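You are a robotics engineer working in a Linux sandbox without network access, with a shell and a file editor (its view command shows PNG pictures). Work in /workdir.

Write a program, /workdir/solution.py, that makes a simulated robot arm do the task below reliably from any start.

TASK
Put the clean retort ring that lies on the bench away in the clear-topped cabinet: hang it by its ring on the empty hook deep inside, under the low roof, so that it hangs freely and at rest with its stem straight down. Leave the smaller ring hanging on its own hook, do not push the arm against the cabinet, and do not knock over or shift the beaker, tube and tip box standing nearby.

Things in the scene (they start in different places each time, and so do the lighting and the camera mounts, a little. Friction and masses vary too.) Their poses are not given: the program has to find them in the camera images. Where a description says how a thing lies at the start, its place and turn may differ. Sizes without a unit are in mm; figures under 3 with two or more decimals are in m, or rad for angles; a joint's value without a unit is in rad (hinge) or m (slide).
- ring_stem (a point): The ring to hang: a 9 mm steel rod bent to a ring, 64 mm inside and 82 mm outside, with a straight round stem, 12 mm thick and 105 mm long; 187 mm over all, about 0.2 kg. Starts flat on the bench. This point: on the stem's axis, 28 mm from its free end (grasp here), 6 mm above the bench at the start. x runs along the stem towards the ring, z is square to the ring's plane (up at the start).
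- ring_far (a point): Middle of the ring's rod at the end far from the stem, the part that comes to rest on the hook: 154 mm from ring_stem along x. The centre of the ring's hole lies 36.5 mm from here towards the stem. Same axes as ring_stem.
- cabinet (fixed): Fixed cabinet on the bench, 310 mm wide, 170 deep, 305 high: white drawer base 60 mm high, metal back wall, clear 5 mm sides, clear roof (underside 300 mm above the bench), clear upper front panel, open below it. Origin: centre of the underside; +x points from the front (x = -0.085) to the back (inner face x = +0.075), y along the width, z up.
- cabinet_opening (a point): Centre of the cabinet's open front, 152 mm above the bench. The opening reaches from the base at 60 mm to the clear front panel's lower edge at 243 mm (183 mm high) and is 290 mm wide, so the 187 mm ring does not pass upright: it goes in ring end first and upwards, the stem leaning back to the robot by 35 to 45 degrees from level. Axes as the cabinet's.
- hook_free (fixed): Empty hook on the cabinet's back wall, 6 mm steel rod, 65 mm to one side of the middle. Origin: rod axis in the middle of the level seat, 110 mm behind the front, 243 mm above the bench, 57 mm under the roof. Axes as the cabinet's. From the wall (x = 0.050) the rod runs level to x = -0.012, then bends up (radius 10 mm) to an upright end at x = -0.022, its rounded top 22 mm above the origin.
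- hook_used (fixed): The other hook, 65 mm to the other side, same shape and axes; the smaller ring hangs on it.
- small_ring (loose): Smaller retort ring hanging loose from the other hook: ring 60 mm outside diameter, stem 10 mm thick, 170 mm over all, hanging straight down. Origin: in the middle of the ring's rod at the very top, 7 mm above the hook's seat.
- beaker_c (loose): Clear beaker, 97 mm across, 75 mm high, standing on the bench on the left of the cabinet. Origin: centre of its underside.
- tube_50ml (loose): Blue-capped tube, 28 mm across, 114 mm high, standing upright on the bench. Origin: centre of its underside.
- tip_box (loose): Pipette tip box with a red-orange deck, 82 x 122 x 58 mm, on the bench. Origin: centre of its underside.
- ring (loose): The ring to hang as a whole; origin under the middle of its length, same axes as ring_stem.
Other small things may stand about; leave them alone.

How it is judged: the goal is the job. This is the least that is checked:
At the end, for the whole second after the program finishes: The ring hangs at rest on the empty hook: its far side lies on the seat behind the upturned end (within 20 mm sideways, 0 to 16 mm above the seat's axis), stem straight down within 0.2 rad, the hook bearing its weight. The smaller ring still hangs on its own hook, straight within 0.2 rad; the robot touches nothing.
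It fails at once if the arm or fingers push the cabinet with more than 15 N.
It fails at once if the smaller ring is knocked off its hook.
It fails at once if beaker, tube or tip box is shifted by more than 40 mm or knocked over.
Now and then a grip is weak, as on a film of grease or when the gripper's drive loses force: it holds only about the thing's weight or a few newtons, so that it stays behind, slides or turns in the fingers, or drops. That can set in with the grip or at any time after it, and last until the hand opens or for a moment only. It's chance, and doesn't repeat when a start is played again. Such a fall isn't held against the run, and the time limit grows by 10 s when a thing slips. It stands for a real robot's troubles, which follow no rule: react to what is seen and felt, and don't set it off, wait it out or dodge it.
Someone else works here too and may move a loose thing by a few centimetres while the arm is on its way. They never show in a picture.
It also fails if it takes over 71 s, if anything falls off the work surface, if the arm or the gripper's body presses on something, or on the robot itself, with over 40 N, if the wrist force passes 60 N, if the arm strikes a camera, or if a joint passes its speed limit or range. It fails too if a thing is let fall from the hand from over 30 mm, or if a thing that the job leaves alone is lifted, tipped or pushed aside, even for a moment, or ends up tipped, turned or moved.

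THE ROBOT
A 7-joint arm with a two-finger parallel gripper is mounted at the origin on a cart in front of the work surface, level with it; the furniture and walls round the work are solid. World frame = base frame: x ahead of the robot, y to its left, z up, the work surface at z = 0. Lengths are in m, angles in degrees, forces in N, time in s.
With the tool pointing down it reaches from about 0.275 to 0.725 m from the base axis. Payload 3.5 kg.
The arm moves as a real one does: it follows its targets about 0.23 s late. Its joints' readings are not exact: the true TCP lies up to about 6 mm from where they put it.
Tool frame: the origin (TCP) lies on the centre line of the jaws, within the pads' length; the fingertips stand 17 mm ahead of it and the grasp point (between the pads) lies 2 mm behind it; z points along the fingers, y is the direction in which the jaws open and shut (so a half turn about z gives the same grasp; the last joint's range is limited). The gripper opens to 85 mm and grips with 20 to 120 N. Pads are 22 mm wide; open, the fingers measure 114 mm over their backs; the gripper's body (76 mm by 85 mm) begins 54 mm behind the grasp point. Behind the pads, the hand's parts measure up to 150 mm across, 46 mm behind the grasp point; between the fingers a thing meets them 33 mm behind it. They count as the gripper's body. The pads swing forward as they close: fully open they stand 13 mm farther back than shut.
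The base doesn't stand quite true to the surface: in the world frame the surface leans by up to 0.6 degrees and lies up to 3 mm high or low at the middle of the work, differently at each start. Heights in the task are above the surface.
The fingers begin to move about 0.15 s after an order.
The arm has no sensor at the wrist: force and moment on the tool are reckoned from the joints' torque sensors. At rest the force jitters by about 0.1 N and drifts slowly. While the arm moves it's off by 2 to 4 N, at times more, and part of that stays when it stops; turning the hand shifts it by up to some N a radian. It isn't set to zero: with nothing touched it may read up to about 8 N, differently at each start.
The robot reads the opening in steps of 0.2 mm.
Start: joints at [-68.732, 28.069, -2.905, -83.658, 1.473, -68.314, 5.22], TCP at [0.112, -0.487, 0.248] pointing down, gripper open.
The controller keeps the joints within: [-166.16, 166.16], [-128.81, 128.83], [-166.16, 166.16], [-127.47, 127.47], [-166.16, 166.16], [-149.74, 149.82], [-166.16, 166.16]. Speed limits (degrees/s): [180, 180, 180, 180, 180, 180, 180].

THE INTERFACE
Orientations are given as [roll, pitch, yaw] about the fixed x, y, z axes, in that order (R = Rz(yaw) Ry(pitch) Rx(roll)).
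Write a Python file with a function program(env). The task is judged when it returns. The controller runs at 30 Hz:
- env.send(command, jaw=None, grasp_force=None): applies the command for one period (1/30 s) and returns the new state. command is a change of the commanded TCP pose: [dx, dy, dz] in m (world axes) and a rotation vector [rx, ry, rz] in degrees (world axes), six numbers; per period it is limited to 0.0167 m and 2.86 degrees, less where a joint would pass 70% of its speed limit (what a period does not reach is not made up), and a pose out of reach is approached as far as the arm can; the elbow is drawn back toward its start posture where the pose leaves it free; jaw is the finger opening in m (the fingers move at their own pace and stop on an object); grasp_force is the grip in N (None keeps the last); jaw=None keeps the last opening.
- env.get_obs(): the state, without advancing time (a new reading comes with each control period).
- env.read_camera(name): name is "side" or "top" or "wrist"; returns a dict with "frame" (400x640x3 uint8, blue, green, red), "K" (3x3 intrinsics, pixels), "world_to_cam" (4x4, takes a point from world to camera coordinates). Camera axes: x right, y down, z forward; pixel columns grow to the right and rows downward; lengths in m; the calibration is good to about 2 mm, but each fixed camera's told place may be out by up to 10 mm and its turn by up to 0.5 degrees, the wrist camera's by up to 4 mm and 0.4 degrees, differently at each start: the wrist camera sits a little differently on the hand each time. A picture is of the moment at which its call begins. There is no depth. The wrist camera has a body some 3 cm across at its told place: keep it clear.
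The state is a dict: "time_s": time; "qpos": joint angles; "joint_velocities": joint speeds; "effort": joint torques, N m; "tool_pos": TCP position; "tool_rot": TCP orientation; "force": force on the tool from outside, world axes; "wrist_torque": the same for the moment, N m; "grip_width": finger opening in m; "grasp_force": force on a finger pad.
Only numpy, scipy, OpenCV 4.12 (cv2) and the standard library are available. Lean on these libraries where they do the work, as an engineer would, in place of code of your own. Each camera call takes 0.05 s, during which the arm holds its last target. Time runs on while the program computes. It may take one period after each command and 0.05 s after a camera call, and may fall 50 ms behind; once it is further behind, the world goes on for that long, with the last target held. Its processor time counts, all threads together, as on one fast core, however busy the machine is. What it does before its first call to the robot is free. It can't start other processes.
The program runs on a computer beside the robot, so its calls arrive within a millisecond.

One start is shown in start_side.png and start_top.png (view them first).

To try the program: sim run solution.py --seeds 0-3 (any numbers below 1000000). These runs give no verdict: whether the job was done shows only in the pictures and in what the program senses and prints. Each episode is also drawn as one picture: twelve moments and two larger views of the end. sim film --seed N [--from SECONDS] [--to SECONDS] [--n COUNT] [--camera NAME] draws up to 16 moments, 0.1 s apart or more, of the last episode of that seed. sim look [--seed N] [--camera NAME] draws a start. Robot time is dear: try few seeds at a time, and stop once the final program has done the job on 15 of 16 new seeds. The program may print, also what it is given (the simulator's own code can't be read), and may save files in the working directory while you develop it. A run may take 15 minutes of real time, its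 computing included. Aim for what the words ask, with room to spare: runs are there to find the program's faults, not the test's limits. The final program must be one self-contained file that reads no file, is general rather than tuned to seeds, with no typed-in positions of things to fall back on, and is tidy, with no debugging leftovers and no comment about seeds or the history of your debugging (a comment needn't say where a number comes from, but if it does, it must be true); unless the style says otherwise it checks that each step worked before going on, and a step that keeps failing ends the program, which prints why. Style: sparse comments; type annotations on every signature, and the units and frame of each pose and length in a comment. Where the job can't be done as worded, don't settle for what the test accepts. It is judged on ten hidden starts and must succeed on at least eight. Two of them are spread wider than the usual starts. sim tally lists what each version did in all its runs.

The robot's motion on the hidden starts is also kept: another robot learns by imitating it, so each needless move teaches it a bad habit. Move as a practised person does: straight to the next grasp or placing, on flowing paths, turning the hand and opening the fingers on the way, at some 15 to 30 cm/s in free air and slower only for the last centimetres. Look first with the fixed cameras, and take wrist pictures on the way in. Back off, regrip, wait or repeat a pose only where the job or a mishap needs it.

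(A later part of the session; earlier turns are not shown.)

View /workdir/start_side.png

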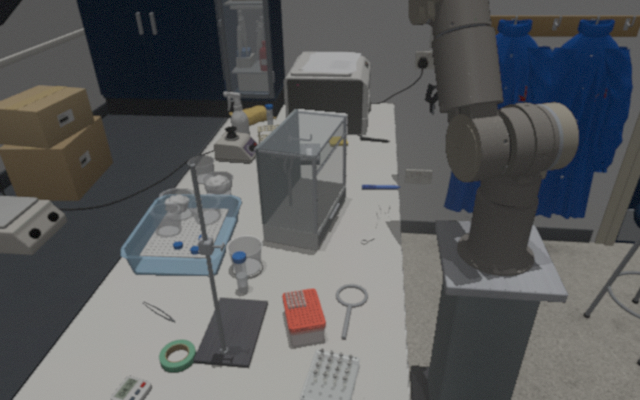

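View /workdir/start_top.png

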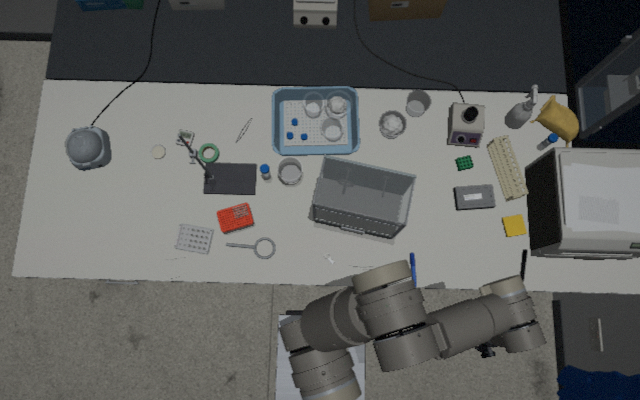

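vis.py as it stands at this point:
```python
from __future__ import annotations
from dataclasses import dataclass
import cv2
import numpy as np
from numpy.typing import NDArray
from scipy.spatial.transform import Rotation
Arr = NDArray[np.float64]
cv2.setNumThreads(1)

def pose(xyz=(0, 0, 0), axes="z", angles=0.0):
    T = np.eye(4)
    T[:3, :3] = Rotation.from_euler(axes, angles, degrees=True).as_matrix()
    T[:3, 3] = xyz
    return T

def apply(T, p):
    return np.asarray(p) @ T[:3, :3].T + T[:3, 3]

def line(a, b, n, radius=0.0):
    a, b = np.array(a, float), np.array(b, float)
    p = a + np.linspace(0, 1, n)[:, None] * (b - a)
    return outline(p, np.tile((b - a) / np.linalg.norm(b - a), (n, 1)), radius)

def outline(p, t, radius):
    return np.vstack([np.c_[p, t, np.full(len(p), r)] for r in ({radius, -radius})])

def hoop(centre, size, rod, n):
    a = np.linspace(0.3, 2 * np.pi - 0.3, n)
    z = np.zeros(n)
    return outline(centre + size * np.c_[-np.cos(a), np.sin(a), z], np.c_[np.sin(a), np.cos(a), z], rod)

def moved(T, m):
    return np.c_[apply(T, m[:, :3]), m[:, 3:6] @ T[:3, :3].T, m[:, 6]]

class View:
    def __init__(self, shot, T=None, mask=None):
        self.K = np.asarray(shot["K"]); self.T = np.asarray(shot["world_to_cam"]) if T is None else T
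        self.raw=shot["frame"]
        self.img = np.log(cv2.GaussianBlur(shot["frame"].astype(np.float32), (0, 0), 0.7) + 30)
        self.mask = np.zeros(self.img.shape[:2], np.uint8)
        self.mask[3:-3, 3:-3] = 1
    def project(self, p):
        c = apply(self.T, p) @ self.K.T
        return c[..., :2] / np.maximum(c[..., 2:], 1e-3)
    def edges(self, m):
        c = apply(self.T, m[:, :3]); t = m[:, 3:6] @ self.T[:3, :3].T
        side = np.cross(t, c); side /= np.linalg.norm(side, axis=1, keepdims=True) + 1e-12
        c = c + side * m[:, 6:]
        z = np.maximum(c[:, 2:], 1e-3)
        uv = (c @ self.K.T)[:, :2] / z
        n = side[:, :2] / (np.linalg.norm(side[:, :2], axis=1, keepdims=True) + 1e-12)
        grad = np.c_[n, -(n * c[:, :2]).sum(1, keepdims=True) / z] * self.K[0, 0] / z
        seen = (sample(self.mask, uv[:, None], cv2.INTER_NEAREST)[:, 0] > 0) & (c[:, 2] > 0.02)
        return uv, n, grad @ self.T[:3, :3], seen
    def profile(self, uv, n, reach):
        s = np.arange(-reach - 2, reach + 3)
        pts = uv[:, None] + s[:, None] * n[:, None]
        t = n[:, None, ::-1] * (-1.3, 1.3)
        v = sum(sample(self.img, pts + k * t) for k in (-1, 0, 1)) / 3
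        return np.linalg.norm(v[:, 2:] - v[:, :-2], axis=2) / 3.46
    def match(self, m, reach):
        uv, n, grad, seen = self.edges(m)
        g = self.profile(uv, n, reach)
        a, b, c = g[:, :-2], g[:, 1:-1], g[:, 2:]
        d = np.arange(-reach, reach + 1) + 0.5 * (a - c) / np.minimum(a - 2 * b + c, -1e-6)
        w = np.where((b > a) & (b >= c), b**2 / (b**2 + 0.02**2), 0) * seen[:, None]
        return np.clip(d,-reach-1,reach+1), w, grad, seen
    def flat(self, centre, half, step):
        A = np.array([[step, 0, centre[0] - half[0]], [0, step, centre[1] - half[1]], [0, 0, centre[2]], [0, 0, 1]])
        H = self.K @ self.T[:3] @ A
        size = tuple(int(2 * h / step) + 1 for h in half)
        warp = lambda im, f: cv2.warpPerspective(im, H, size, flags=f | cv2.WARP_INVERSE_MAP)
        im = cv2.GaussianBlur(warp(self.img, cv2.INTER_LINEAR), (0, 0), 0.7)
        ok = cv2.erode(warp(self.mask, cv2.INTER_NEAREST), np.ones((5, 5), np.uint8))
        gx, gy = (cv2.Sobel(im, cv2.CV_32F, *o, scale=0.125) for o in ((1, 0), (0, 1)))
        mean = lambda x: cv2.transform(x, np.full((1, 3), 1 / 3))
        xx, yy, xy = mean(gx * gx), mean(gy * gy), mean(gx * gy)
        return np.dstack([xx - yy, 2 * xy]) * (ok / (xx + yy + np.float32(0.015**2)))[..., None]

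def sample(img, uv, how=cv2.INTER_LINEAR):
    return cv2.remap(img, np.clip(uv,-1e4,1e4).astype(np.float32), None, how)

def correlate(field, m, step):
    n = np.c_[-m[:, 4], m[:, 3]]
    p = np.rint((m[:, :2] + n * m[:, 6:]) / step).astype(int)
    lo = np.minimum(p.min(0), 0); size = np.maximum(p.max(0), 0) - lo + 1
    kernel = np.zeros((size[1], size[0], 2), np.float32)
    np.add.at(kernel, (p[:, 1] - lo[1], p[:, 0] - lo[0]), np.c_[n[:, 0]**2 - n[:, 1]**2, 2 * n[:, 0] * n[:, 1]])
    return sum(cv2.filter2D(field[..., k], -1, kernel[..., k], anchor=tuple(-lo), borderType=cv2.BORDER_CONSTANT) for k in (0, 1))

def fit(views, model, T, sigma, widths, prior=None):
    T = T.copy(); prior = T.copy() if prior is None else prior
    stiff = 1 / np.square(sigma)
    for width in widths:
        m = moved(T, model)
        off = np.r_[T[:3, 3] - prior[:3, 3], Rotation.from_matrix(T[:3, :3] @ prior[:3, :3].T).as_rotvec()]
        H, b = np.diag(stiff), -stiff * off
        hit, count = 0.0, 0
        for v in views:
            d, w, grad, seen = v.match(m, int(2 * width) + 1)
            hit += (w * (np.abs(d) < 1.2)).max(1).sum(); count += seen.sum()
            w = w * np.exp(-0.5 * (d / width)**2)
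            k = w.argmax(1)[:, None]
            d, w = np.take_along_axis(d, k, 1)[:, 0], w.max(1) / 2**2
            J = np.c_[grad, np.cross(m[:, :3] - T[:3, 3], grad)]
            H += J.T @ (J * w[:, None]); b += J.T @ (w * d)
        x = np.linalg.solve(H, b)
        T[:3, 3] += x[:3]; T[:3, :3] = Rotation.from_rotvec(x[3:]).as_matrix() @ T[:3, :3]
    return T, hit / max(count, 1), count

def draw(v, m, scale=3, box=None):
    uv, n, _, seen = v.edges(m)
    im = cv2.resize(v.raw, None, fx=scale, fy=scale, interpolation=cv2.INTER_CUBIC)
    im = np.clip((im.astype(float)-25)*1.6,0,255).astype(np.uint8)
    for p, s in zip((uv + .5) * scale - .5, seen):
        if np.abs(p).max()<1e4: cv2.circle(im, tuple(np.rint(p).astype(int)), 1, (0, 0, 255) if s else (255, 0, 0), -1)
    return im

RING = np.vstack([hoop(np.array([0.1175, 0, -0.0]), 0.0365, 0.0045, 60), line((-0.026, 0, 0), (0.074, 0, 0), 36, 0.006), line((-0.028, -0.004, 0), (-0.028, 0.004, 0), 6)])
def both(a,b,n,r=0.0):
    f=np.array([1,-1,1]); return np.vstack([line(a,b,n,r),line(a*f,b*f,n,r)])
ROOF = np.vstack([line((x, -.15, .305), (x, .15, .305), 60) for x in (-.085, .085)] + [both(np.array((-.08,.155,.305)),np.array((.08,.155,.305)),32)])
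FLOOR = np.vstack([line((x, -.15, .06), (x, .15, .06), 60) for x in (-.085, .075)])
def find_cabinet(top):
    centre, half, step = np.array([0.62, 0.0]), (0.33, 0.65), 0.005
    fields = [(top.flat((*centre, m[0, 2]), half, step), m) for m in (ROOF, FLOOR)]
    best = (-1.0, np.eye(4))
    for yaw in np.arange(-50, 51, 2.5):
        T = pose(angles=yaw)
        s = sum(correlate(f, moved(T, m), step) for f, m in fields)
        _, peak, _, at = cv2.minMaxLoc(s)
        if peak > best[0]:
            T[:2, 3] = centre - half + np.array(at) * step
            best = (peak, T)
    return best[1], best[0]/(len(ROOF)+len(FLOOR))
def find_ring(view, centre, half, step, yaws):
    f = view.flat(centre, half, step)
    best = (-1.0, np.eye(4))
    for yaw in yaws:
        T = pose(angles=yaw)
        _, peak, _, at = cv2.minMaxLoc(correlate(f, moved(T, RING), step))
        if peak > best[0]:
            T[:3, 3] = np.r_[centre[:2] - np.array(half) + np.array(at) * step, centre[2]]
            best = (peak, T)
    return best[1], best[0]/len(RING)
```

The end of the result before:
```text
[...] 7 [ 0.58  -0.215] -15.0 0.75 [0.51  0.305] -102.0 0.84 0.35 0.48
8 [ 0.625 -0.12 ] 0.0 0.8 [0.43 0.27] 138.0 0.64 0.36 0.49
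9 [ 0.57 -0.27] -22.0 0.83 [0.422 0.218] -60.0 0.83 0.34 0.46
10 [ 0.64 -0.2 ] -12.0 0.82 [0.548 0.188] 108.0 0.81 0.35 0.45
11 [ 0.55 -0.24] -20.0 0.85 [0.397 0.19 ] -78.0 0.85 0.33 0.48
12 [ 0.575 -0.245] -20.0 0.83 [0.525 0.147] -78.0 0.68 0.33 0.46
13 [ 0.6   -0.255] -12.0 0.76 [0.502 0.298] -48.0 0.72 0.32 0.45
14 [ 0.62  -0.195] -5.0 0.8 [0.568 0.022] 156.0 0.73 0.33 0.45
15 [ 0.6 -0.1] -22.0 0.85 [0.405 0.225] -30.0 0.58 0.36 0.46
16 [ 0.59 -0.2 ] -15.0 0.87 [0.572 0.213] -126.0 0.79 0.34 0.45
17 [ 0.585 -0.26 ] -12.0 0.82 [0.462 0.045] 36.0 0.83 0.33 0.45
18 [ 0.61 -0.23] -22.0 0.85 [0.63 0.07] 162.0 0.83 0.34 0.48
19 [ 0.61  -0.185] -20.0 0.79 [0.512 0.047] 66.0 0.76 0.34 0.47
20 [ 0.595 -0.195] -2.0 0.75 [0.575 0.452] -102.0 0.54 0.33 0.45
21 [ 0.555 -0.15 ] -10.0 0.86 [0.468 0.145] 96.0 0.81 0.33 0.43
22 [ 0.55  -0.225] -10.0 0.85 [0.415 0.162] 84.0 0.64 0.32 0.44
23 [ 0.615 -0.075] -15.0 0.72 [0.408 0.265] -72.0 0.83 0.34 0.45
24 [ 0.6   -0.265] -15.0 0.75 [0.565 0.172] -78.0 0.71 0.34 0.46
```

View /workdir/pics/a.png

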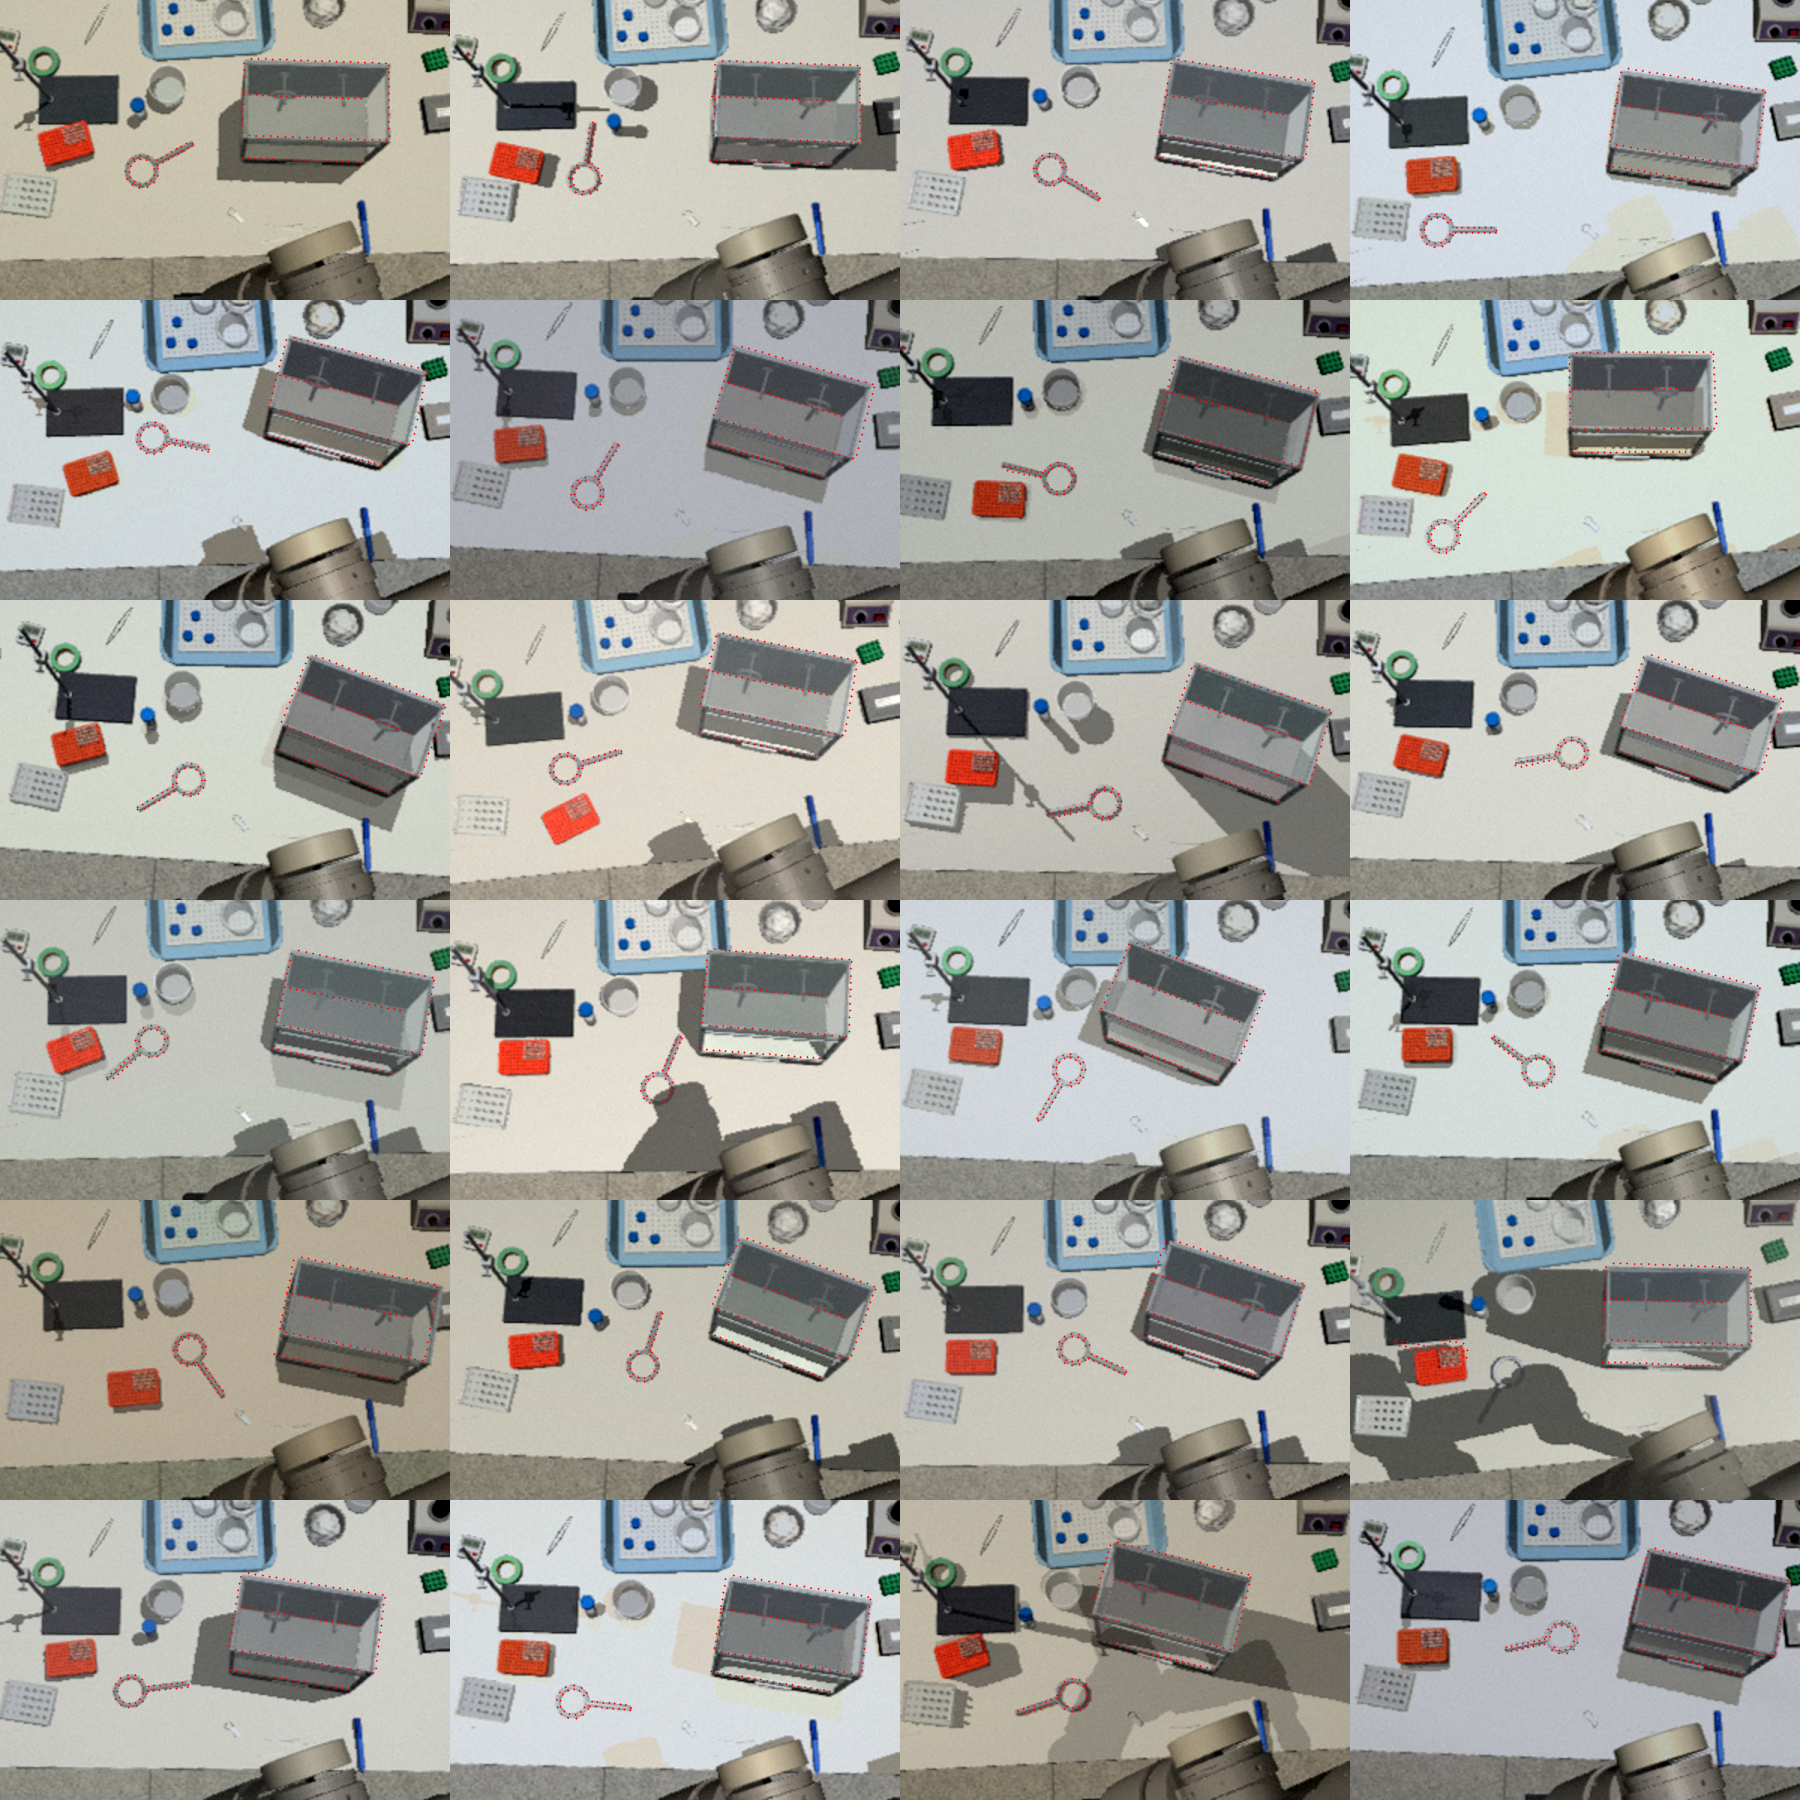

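```bash
cd /workdir; cat > t2.py <<'E'
from vis import *
import pickle,time
np.set_printoptions(precision=4,suppress=True,linewidth=170)
A=np.array
def tool(o): return pose(o['tool_pos'],'xyz',o['tool_rot'])
def wview(o,c):
    v=View(c);w=o['grip_width']/2;T=tool(o)
    pts=[(.016,-w-.012,.02),(.016,w+.012,.02),(.022,w+.03,-.01),(.026,.095,-.05),(-.03,.095,-.06),(-.03,-.095,-.06),(.026,-.095,-.05),(.022,-w-.03,-.01)]
    cv2.fillConvexPoly(v.mask,cv2.convexHull(v.project(apply(T,pts)).astype(np.int32)),0);return v
L={'walltop':line((.075,-.135,.3),(.075,.135,.3),40),'wallbot':line((.075,-.14,.06),(.075,.14,.06),40),'wallside':both(A((.075,.15,.07)),A((.075,.15,.28)),25),
'hook':both(A((.065,.065,.243)),A((.035,.065,.243)),12,.003),'roofback':line((.085,-.15,.305),(.085,.15,.305),40),
'rail':both(A((-.07,.145,.293)),A((.065,.145,.293)),25),'roofside':both(A((-.07,.155,.305)),A((.065,.155,.305)),25),
'panel':line((-.085,-.14,.243),(-.085,.14,.243),40),'rooffront':line((-.085,-.14,.305),(-.085,.14,.305),40),'basefront':line((-.085,-.14,.06),(-.085,.14,.06),40),'post':both(A((-.085,.145,.07)),A((-.085,.145,.23)),25),'baseside':both(A((-.07,.15,.06)),A((.065,.15,.06)),25)}
if __name__=='__main__':
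  M=np.vstack([L[k] for k in ('walltop','wallbot','wallside','hook','roofback','roofside','panel')]);ims=[]
  for n in range(8):
    log,pics=pickle.load(open(f'd/look{n}.pkl','rb'))
    T0,_=find_cabinet(View(pics[0][1]['top']));print(n,T0[:3,3])
    for k in (2,3):
        v=wview(pics[k][0],pics[k][1]['wrist']);t=time.time()
        T,s,c=fit([v],M,T0,A([.02,.02,.006,.01,.01,.05]),(12,10,8,6,4,3,2,1.5,1,1))
        print('  ',T[:3,3],Rotation.from_matrix(T[:3,:3]).as_euler('xyz',degrees=True),round(s,2),c,round(time.time()-t,3))
    if n in (0,2,4,7):ims.append(draw(v,moved(T,np.vstack(list(L.values()))),3)[60:900,0:1900])
  cv2.imwrite('pics/a.png',np.vstack(ims[:2]));cv2.imwrite('pics/b.png',np.vstack(ims[2:]))
E
python3 t2.py
```

View /workdir/pics/a.png

```text
0 [ 0.58 -0.23  0.  ]
   [ 0.5763 -0.2357  0.0015] [ 0.4945 -0.0926 -4.6981] 0.55 289 0.014
   [ 0.5752 -0.2331  0.0022] [ 0.9324 -0.1117 -4.5334] 0.55 291 0.012
1 [ 0.545 -0.235  0.   ]
   [ 0.5645 -0.2423  0.001 ] [  0.0554  -2.1732 -11.5549] 0.57 278 0.015
   [ 0.5643 -0.2396  0.0039] [  0.4854  -2.5387 -11.2288] 0.59 281 0.016
2 [ 0.605 -0.15   0.   ]
   [ 0.607  -0.1486  0.0075] [-1.5967 -0.2273 -6.8836] 0.56 268 0.014
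   [ 0.6068 -0.1427  0.0063] [-0.0116 -0.4274 -5.3379] 0.53 292 0.013
3 [ 0.545 -0.245  0.   ]
   [ 0.5674 -0.2515 -0.0056] [ -0.1947  -2.7277 -20.4201] 0.51 269 0.013
   [ 0.5629 -0.2485  0.0022] [  0.2454  -1.3009 -20.1675] 0.56 278 0.012
4 [ 0.615 -0.195  0.   ]
   [ 0.6195 -0.2111  0.0094] [-1.0009 -0.7263 -5.6847] 0.51 279 0.013
   [ 0.6235 -0.2034  0.0033] [ 0.6704 -1.0053 -5.0173] 0.46 298 0.012
5 [ 0.59  -0.095  0.   ]
   [ 0.5953 -0.0978  0.0102] [  0.8453  -0.0477 -19.4275] 0.65 237 0.012
   [ 0.5955 -0.0993  0.0031] [ -0.5914  -0.2593 -19.8934] 0.45 280 0.011
6 [ 0.555 -0.235  0.   ]
   [ 0.5595 -0.2298  0.0031] [-0.1119 -0.3093 -6.2839] 0.46 279 0.012
   [ 0.5587 -0.2345  0.0024] [-0.3161  0.079  -7.159 ] 0.4 284 0.011
7 [ 0.585 -0.12   0.   ]
   [ 0.5923 -0.1092  0.0076] [  0.6933   0.332  -18.0732] 0.73 244 0.012
   [ 0.5913 -0.1208 -0.0001] [ -1.4173   0.0955 -18.2418] 0.41 278 0.011
```

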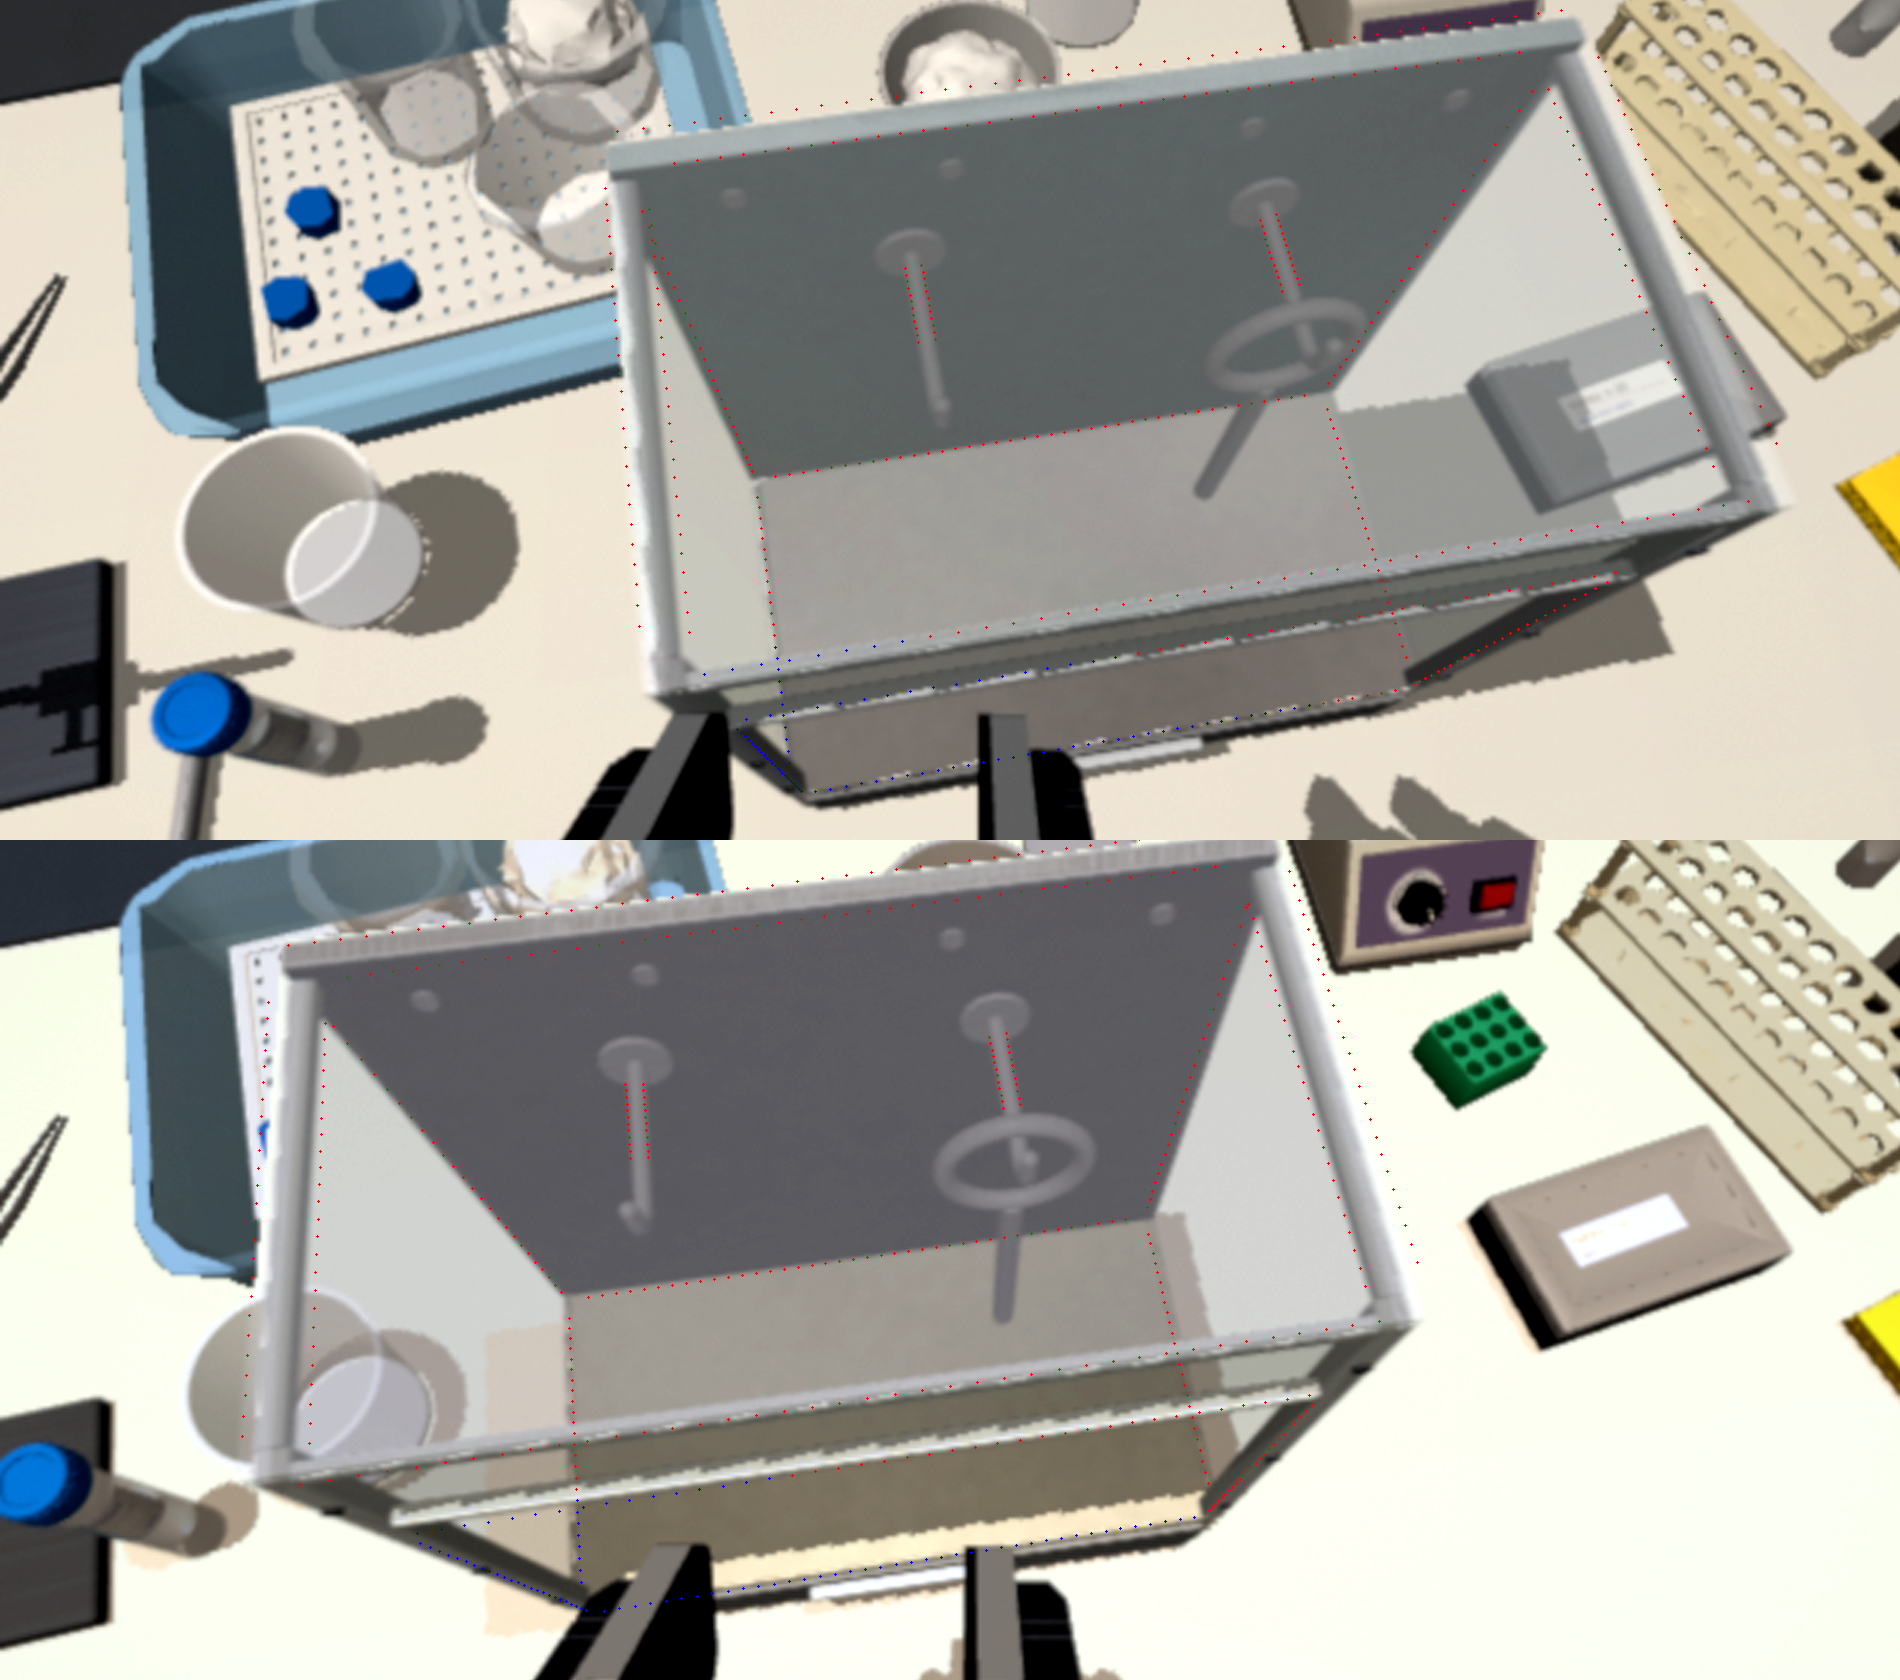

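```bash
cd /workdir; python3 - <<'E'
s=open('vis.py').read()
s=s.replace("def line(a, b, n, radius=0.0):","def line(a, b, n, radius=0.0, shade=0):").replace("(n, 1)), radius)","(n, 1)), radius, shade)")
s=s.replace("def outline(p, t, radius):","def outline(p, t, radius, shade=0):").replace("np.full(len(p), r)] for","np.tile([r, shade * (1 if r <= 0 else -1)], (len(p), 1))] for")
s=s.replace("m[:, 6]]","m[:, 6:]]").replace("side * m[:, 6:]","side * m[:, 6:7]").replace("n * m[:, 6:]) / step","n * m[:, 6:7]) / step")
s=s.replace("def profile(self, uv, n, reach):","def profile(self, uv, n, reach, shade):").replace("        return np.linalg.norm(v[:, 2:] - v[:, :-2], axis=2) / 3.46","        g = v[:, 2:] - v[:, :-2]\n        return np.linalg.norm(g, axis=2) / 3.46 * (g.sum(2) * shade >= 0)").replace("self.profile(uv, n, reach)","self.profile(uv, n, reach, m[:, 7:])")
s=s.replace("""def both(a,b,n,r=0.0):
    f=np.array([1,-1,1]); return np.vstack([line(a,b,n,r),line(a*f,b*f,n,r)])""","""def both(a,b,n,r=0.0,shade=0):
    f=np.array([1,-1,1]); return np.vstack([line(a,b,n,r,shade),line(b*f,a*f,n,r,shade)])""")
open('vis.py','w').write(s)
E
cat > t3.py <<'E'
from t2 import *
def model(p):
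    return {'walltop':line((.075,-.135,p['wt']),(.075,.135,p['wt']),40,0,1),'wallbot':line((.075,.14,.06),(.075,-.14,.06),40,0,1),'wallside':both(A((.075,p['ws'],.27)),A((.075,p['ws'],.07)),25,0,1),
'hook':both(A((.068,.065,.243)),A((.04,.065,.243)),14,.003,1)}
def views():
    V=[]
    for n in range(8):
        log,pics=pickle.load(open(f'd/look{n}.pkl','rb'))
        T0,_=find_cabinet(View(pics[0][1]['top']))
        for k in (2,3): V.append((n,wview(pics[k][0],pics[k][1]['wrist']),T0))
    log,pics=pickle.load(open(f'd/p2.pkl','rb'));V.append((9,wview(pics[2][0],pics[2][1]['wrist']),find_cabinet(View(pics[0][1]['top']))[0]))
    return V
if __name__=='__main__':
  V=views()
  for wt,ws in ((.3,.155),(.3,.15),(.305,.155)):
    M=np.vstack(list(model(dict(wt=wt,ws=ws)).values()));S=[];ims=[];print(wt,ws)
    for n,v,T0 in V:
        T,s,c=fit([v],M,T0,A([.02,.02,.01,.01,.01,.05]),(16,12,10,8,6,4,3,2,1.5,1,1));S.append(s)
        if (wt,ws)==(.3,.155):
            print(n,T[:3,3],Rotation.from_matrix(T[:3,:3]).as_euler('xyz',degrees=True),round(s,2),c)
            ims.append(draw(v,moved(T,np.vstack([M]+[L[k] for k in ('rail','roofside','panel','post','basefront','roofback','rooffront')])),3)[60:900,0:1900])
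    if ims:cv2.imwrite('pics/a.png',np.vstack([ims[5],ims[16]]))
    print(np.round(S,2))
E
python3 t3.py
```

View /workdir/pics/a.png

```text
0.3 0.155
0 [ 0.5887 -0.2377  0.0019] [ 0.0993 -0.2787 -4.9548] 0.22 186
0 [ 0.5792 -0.2309  0.012 ] [ 0.3484 -0.2141 -4.7589] 0.21 186
1 [ 0.528  -0.2349  0.0067] [ -0.0586  -0.0651 -12.1835] 0.22 186
1 [ 0.5266 -0.2384  0.006 ] [-0.1008 -0.2057 -7.7306] 0.19 186
2 [ 0.6243 -0.1451  0.0051] [ 0.005  -0.0094 -5.0165] 0.19 185
2 [ 0.6247 -0.1435  0.0043] [ 0.1132 -0.472  -5.9315] 0.27 186
3 [ 0.5501 -0.2453  0.0041] [ -0.0534   0.0066 -20.2006] 0.24 186
3 [ 0.5331 -0.2447  0.004 ] [ -0.1321  -0.2594 -14.6079] 0.17 186
4 [ 0.5576 -0.1893  0.0474] [  0.3116   0.3988 -10.9837] 0.13 186
4 [ 0.6338 -0.207   0.0281] [-0.0437 -0.0748  1.1155] 0.07 156
5 [ 0.6216 -0.097  -0.0041] [  0.4798   0.097  -18.5335] 0.16 180
5 [ 0.6097 -0.1015  0.0052] [  0.0678  -0.1336 -20.379 ] 0.2 186
6 [ 0.5616 -0.2299  0.0084] [-0.0119 -0.2961 -6.4508] 0.4 186
6 [ 0.5605 -0.2292  0.0084] [-0.0645 -0.1339 -6.5861] 0.36 186
7 [ 0.6021 -0.117   0.0103] [ -0.0165   0.1465 -18.3634] 0.22 183
7 [ 0.5939 -0.1103  0.012 ] [  0.023    0.1458 -22.7344] 0.23 186
9 [ 0.5864 -0.2454  0.0089] [ -0.0945   0.0652 -24.3572] 0.15 186
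[0.22 0.21 0.22 0.19 0.19 0.27 0.24 0.17 0.13 0.07 0.16 0.2  0.4  0.36 0.22 0.23 0.15]
0.3 0.15
[0.22 0.2  0.2  0.19 0.2  0.19 0.19 0.15 0.19 0.07 0.18 0.21 0.4  0.37 0.22 0.22 0.08]
0.305 0.155
[0.23 0.26 0.21 0.17 0.16 0.3  0.23 0.24 0.18 0.06 0.21 0.26 0.41 0.38 0.26 0.28 0.08]
```

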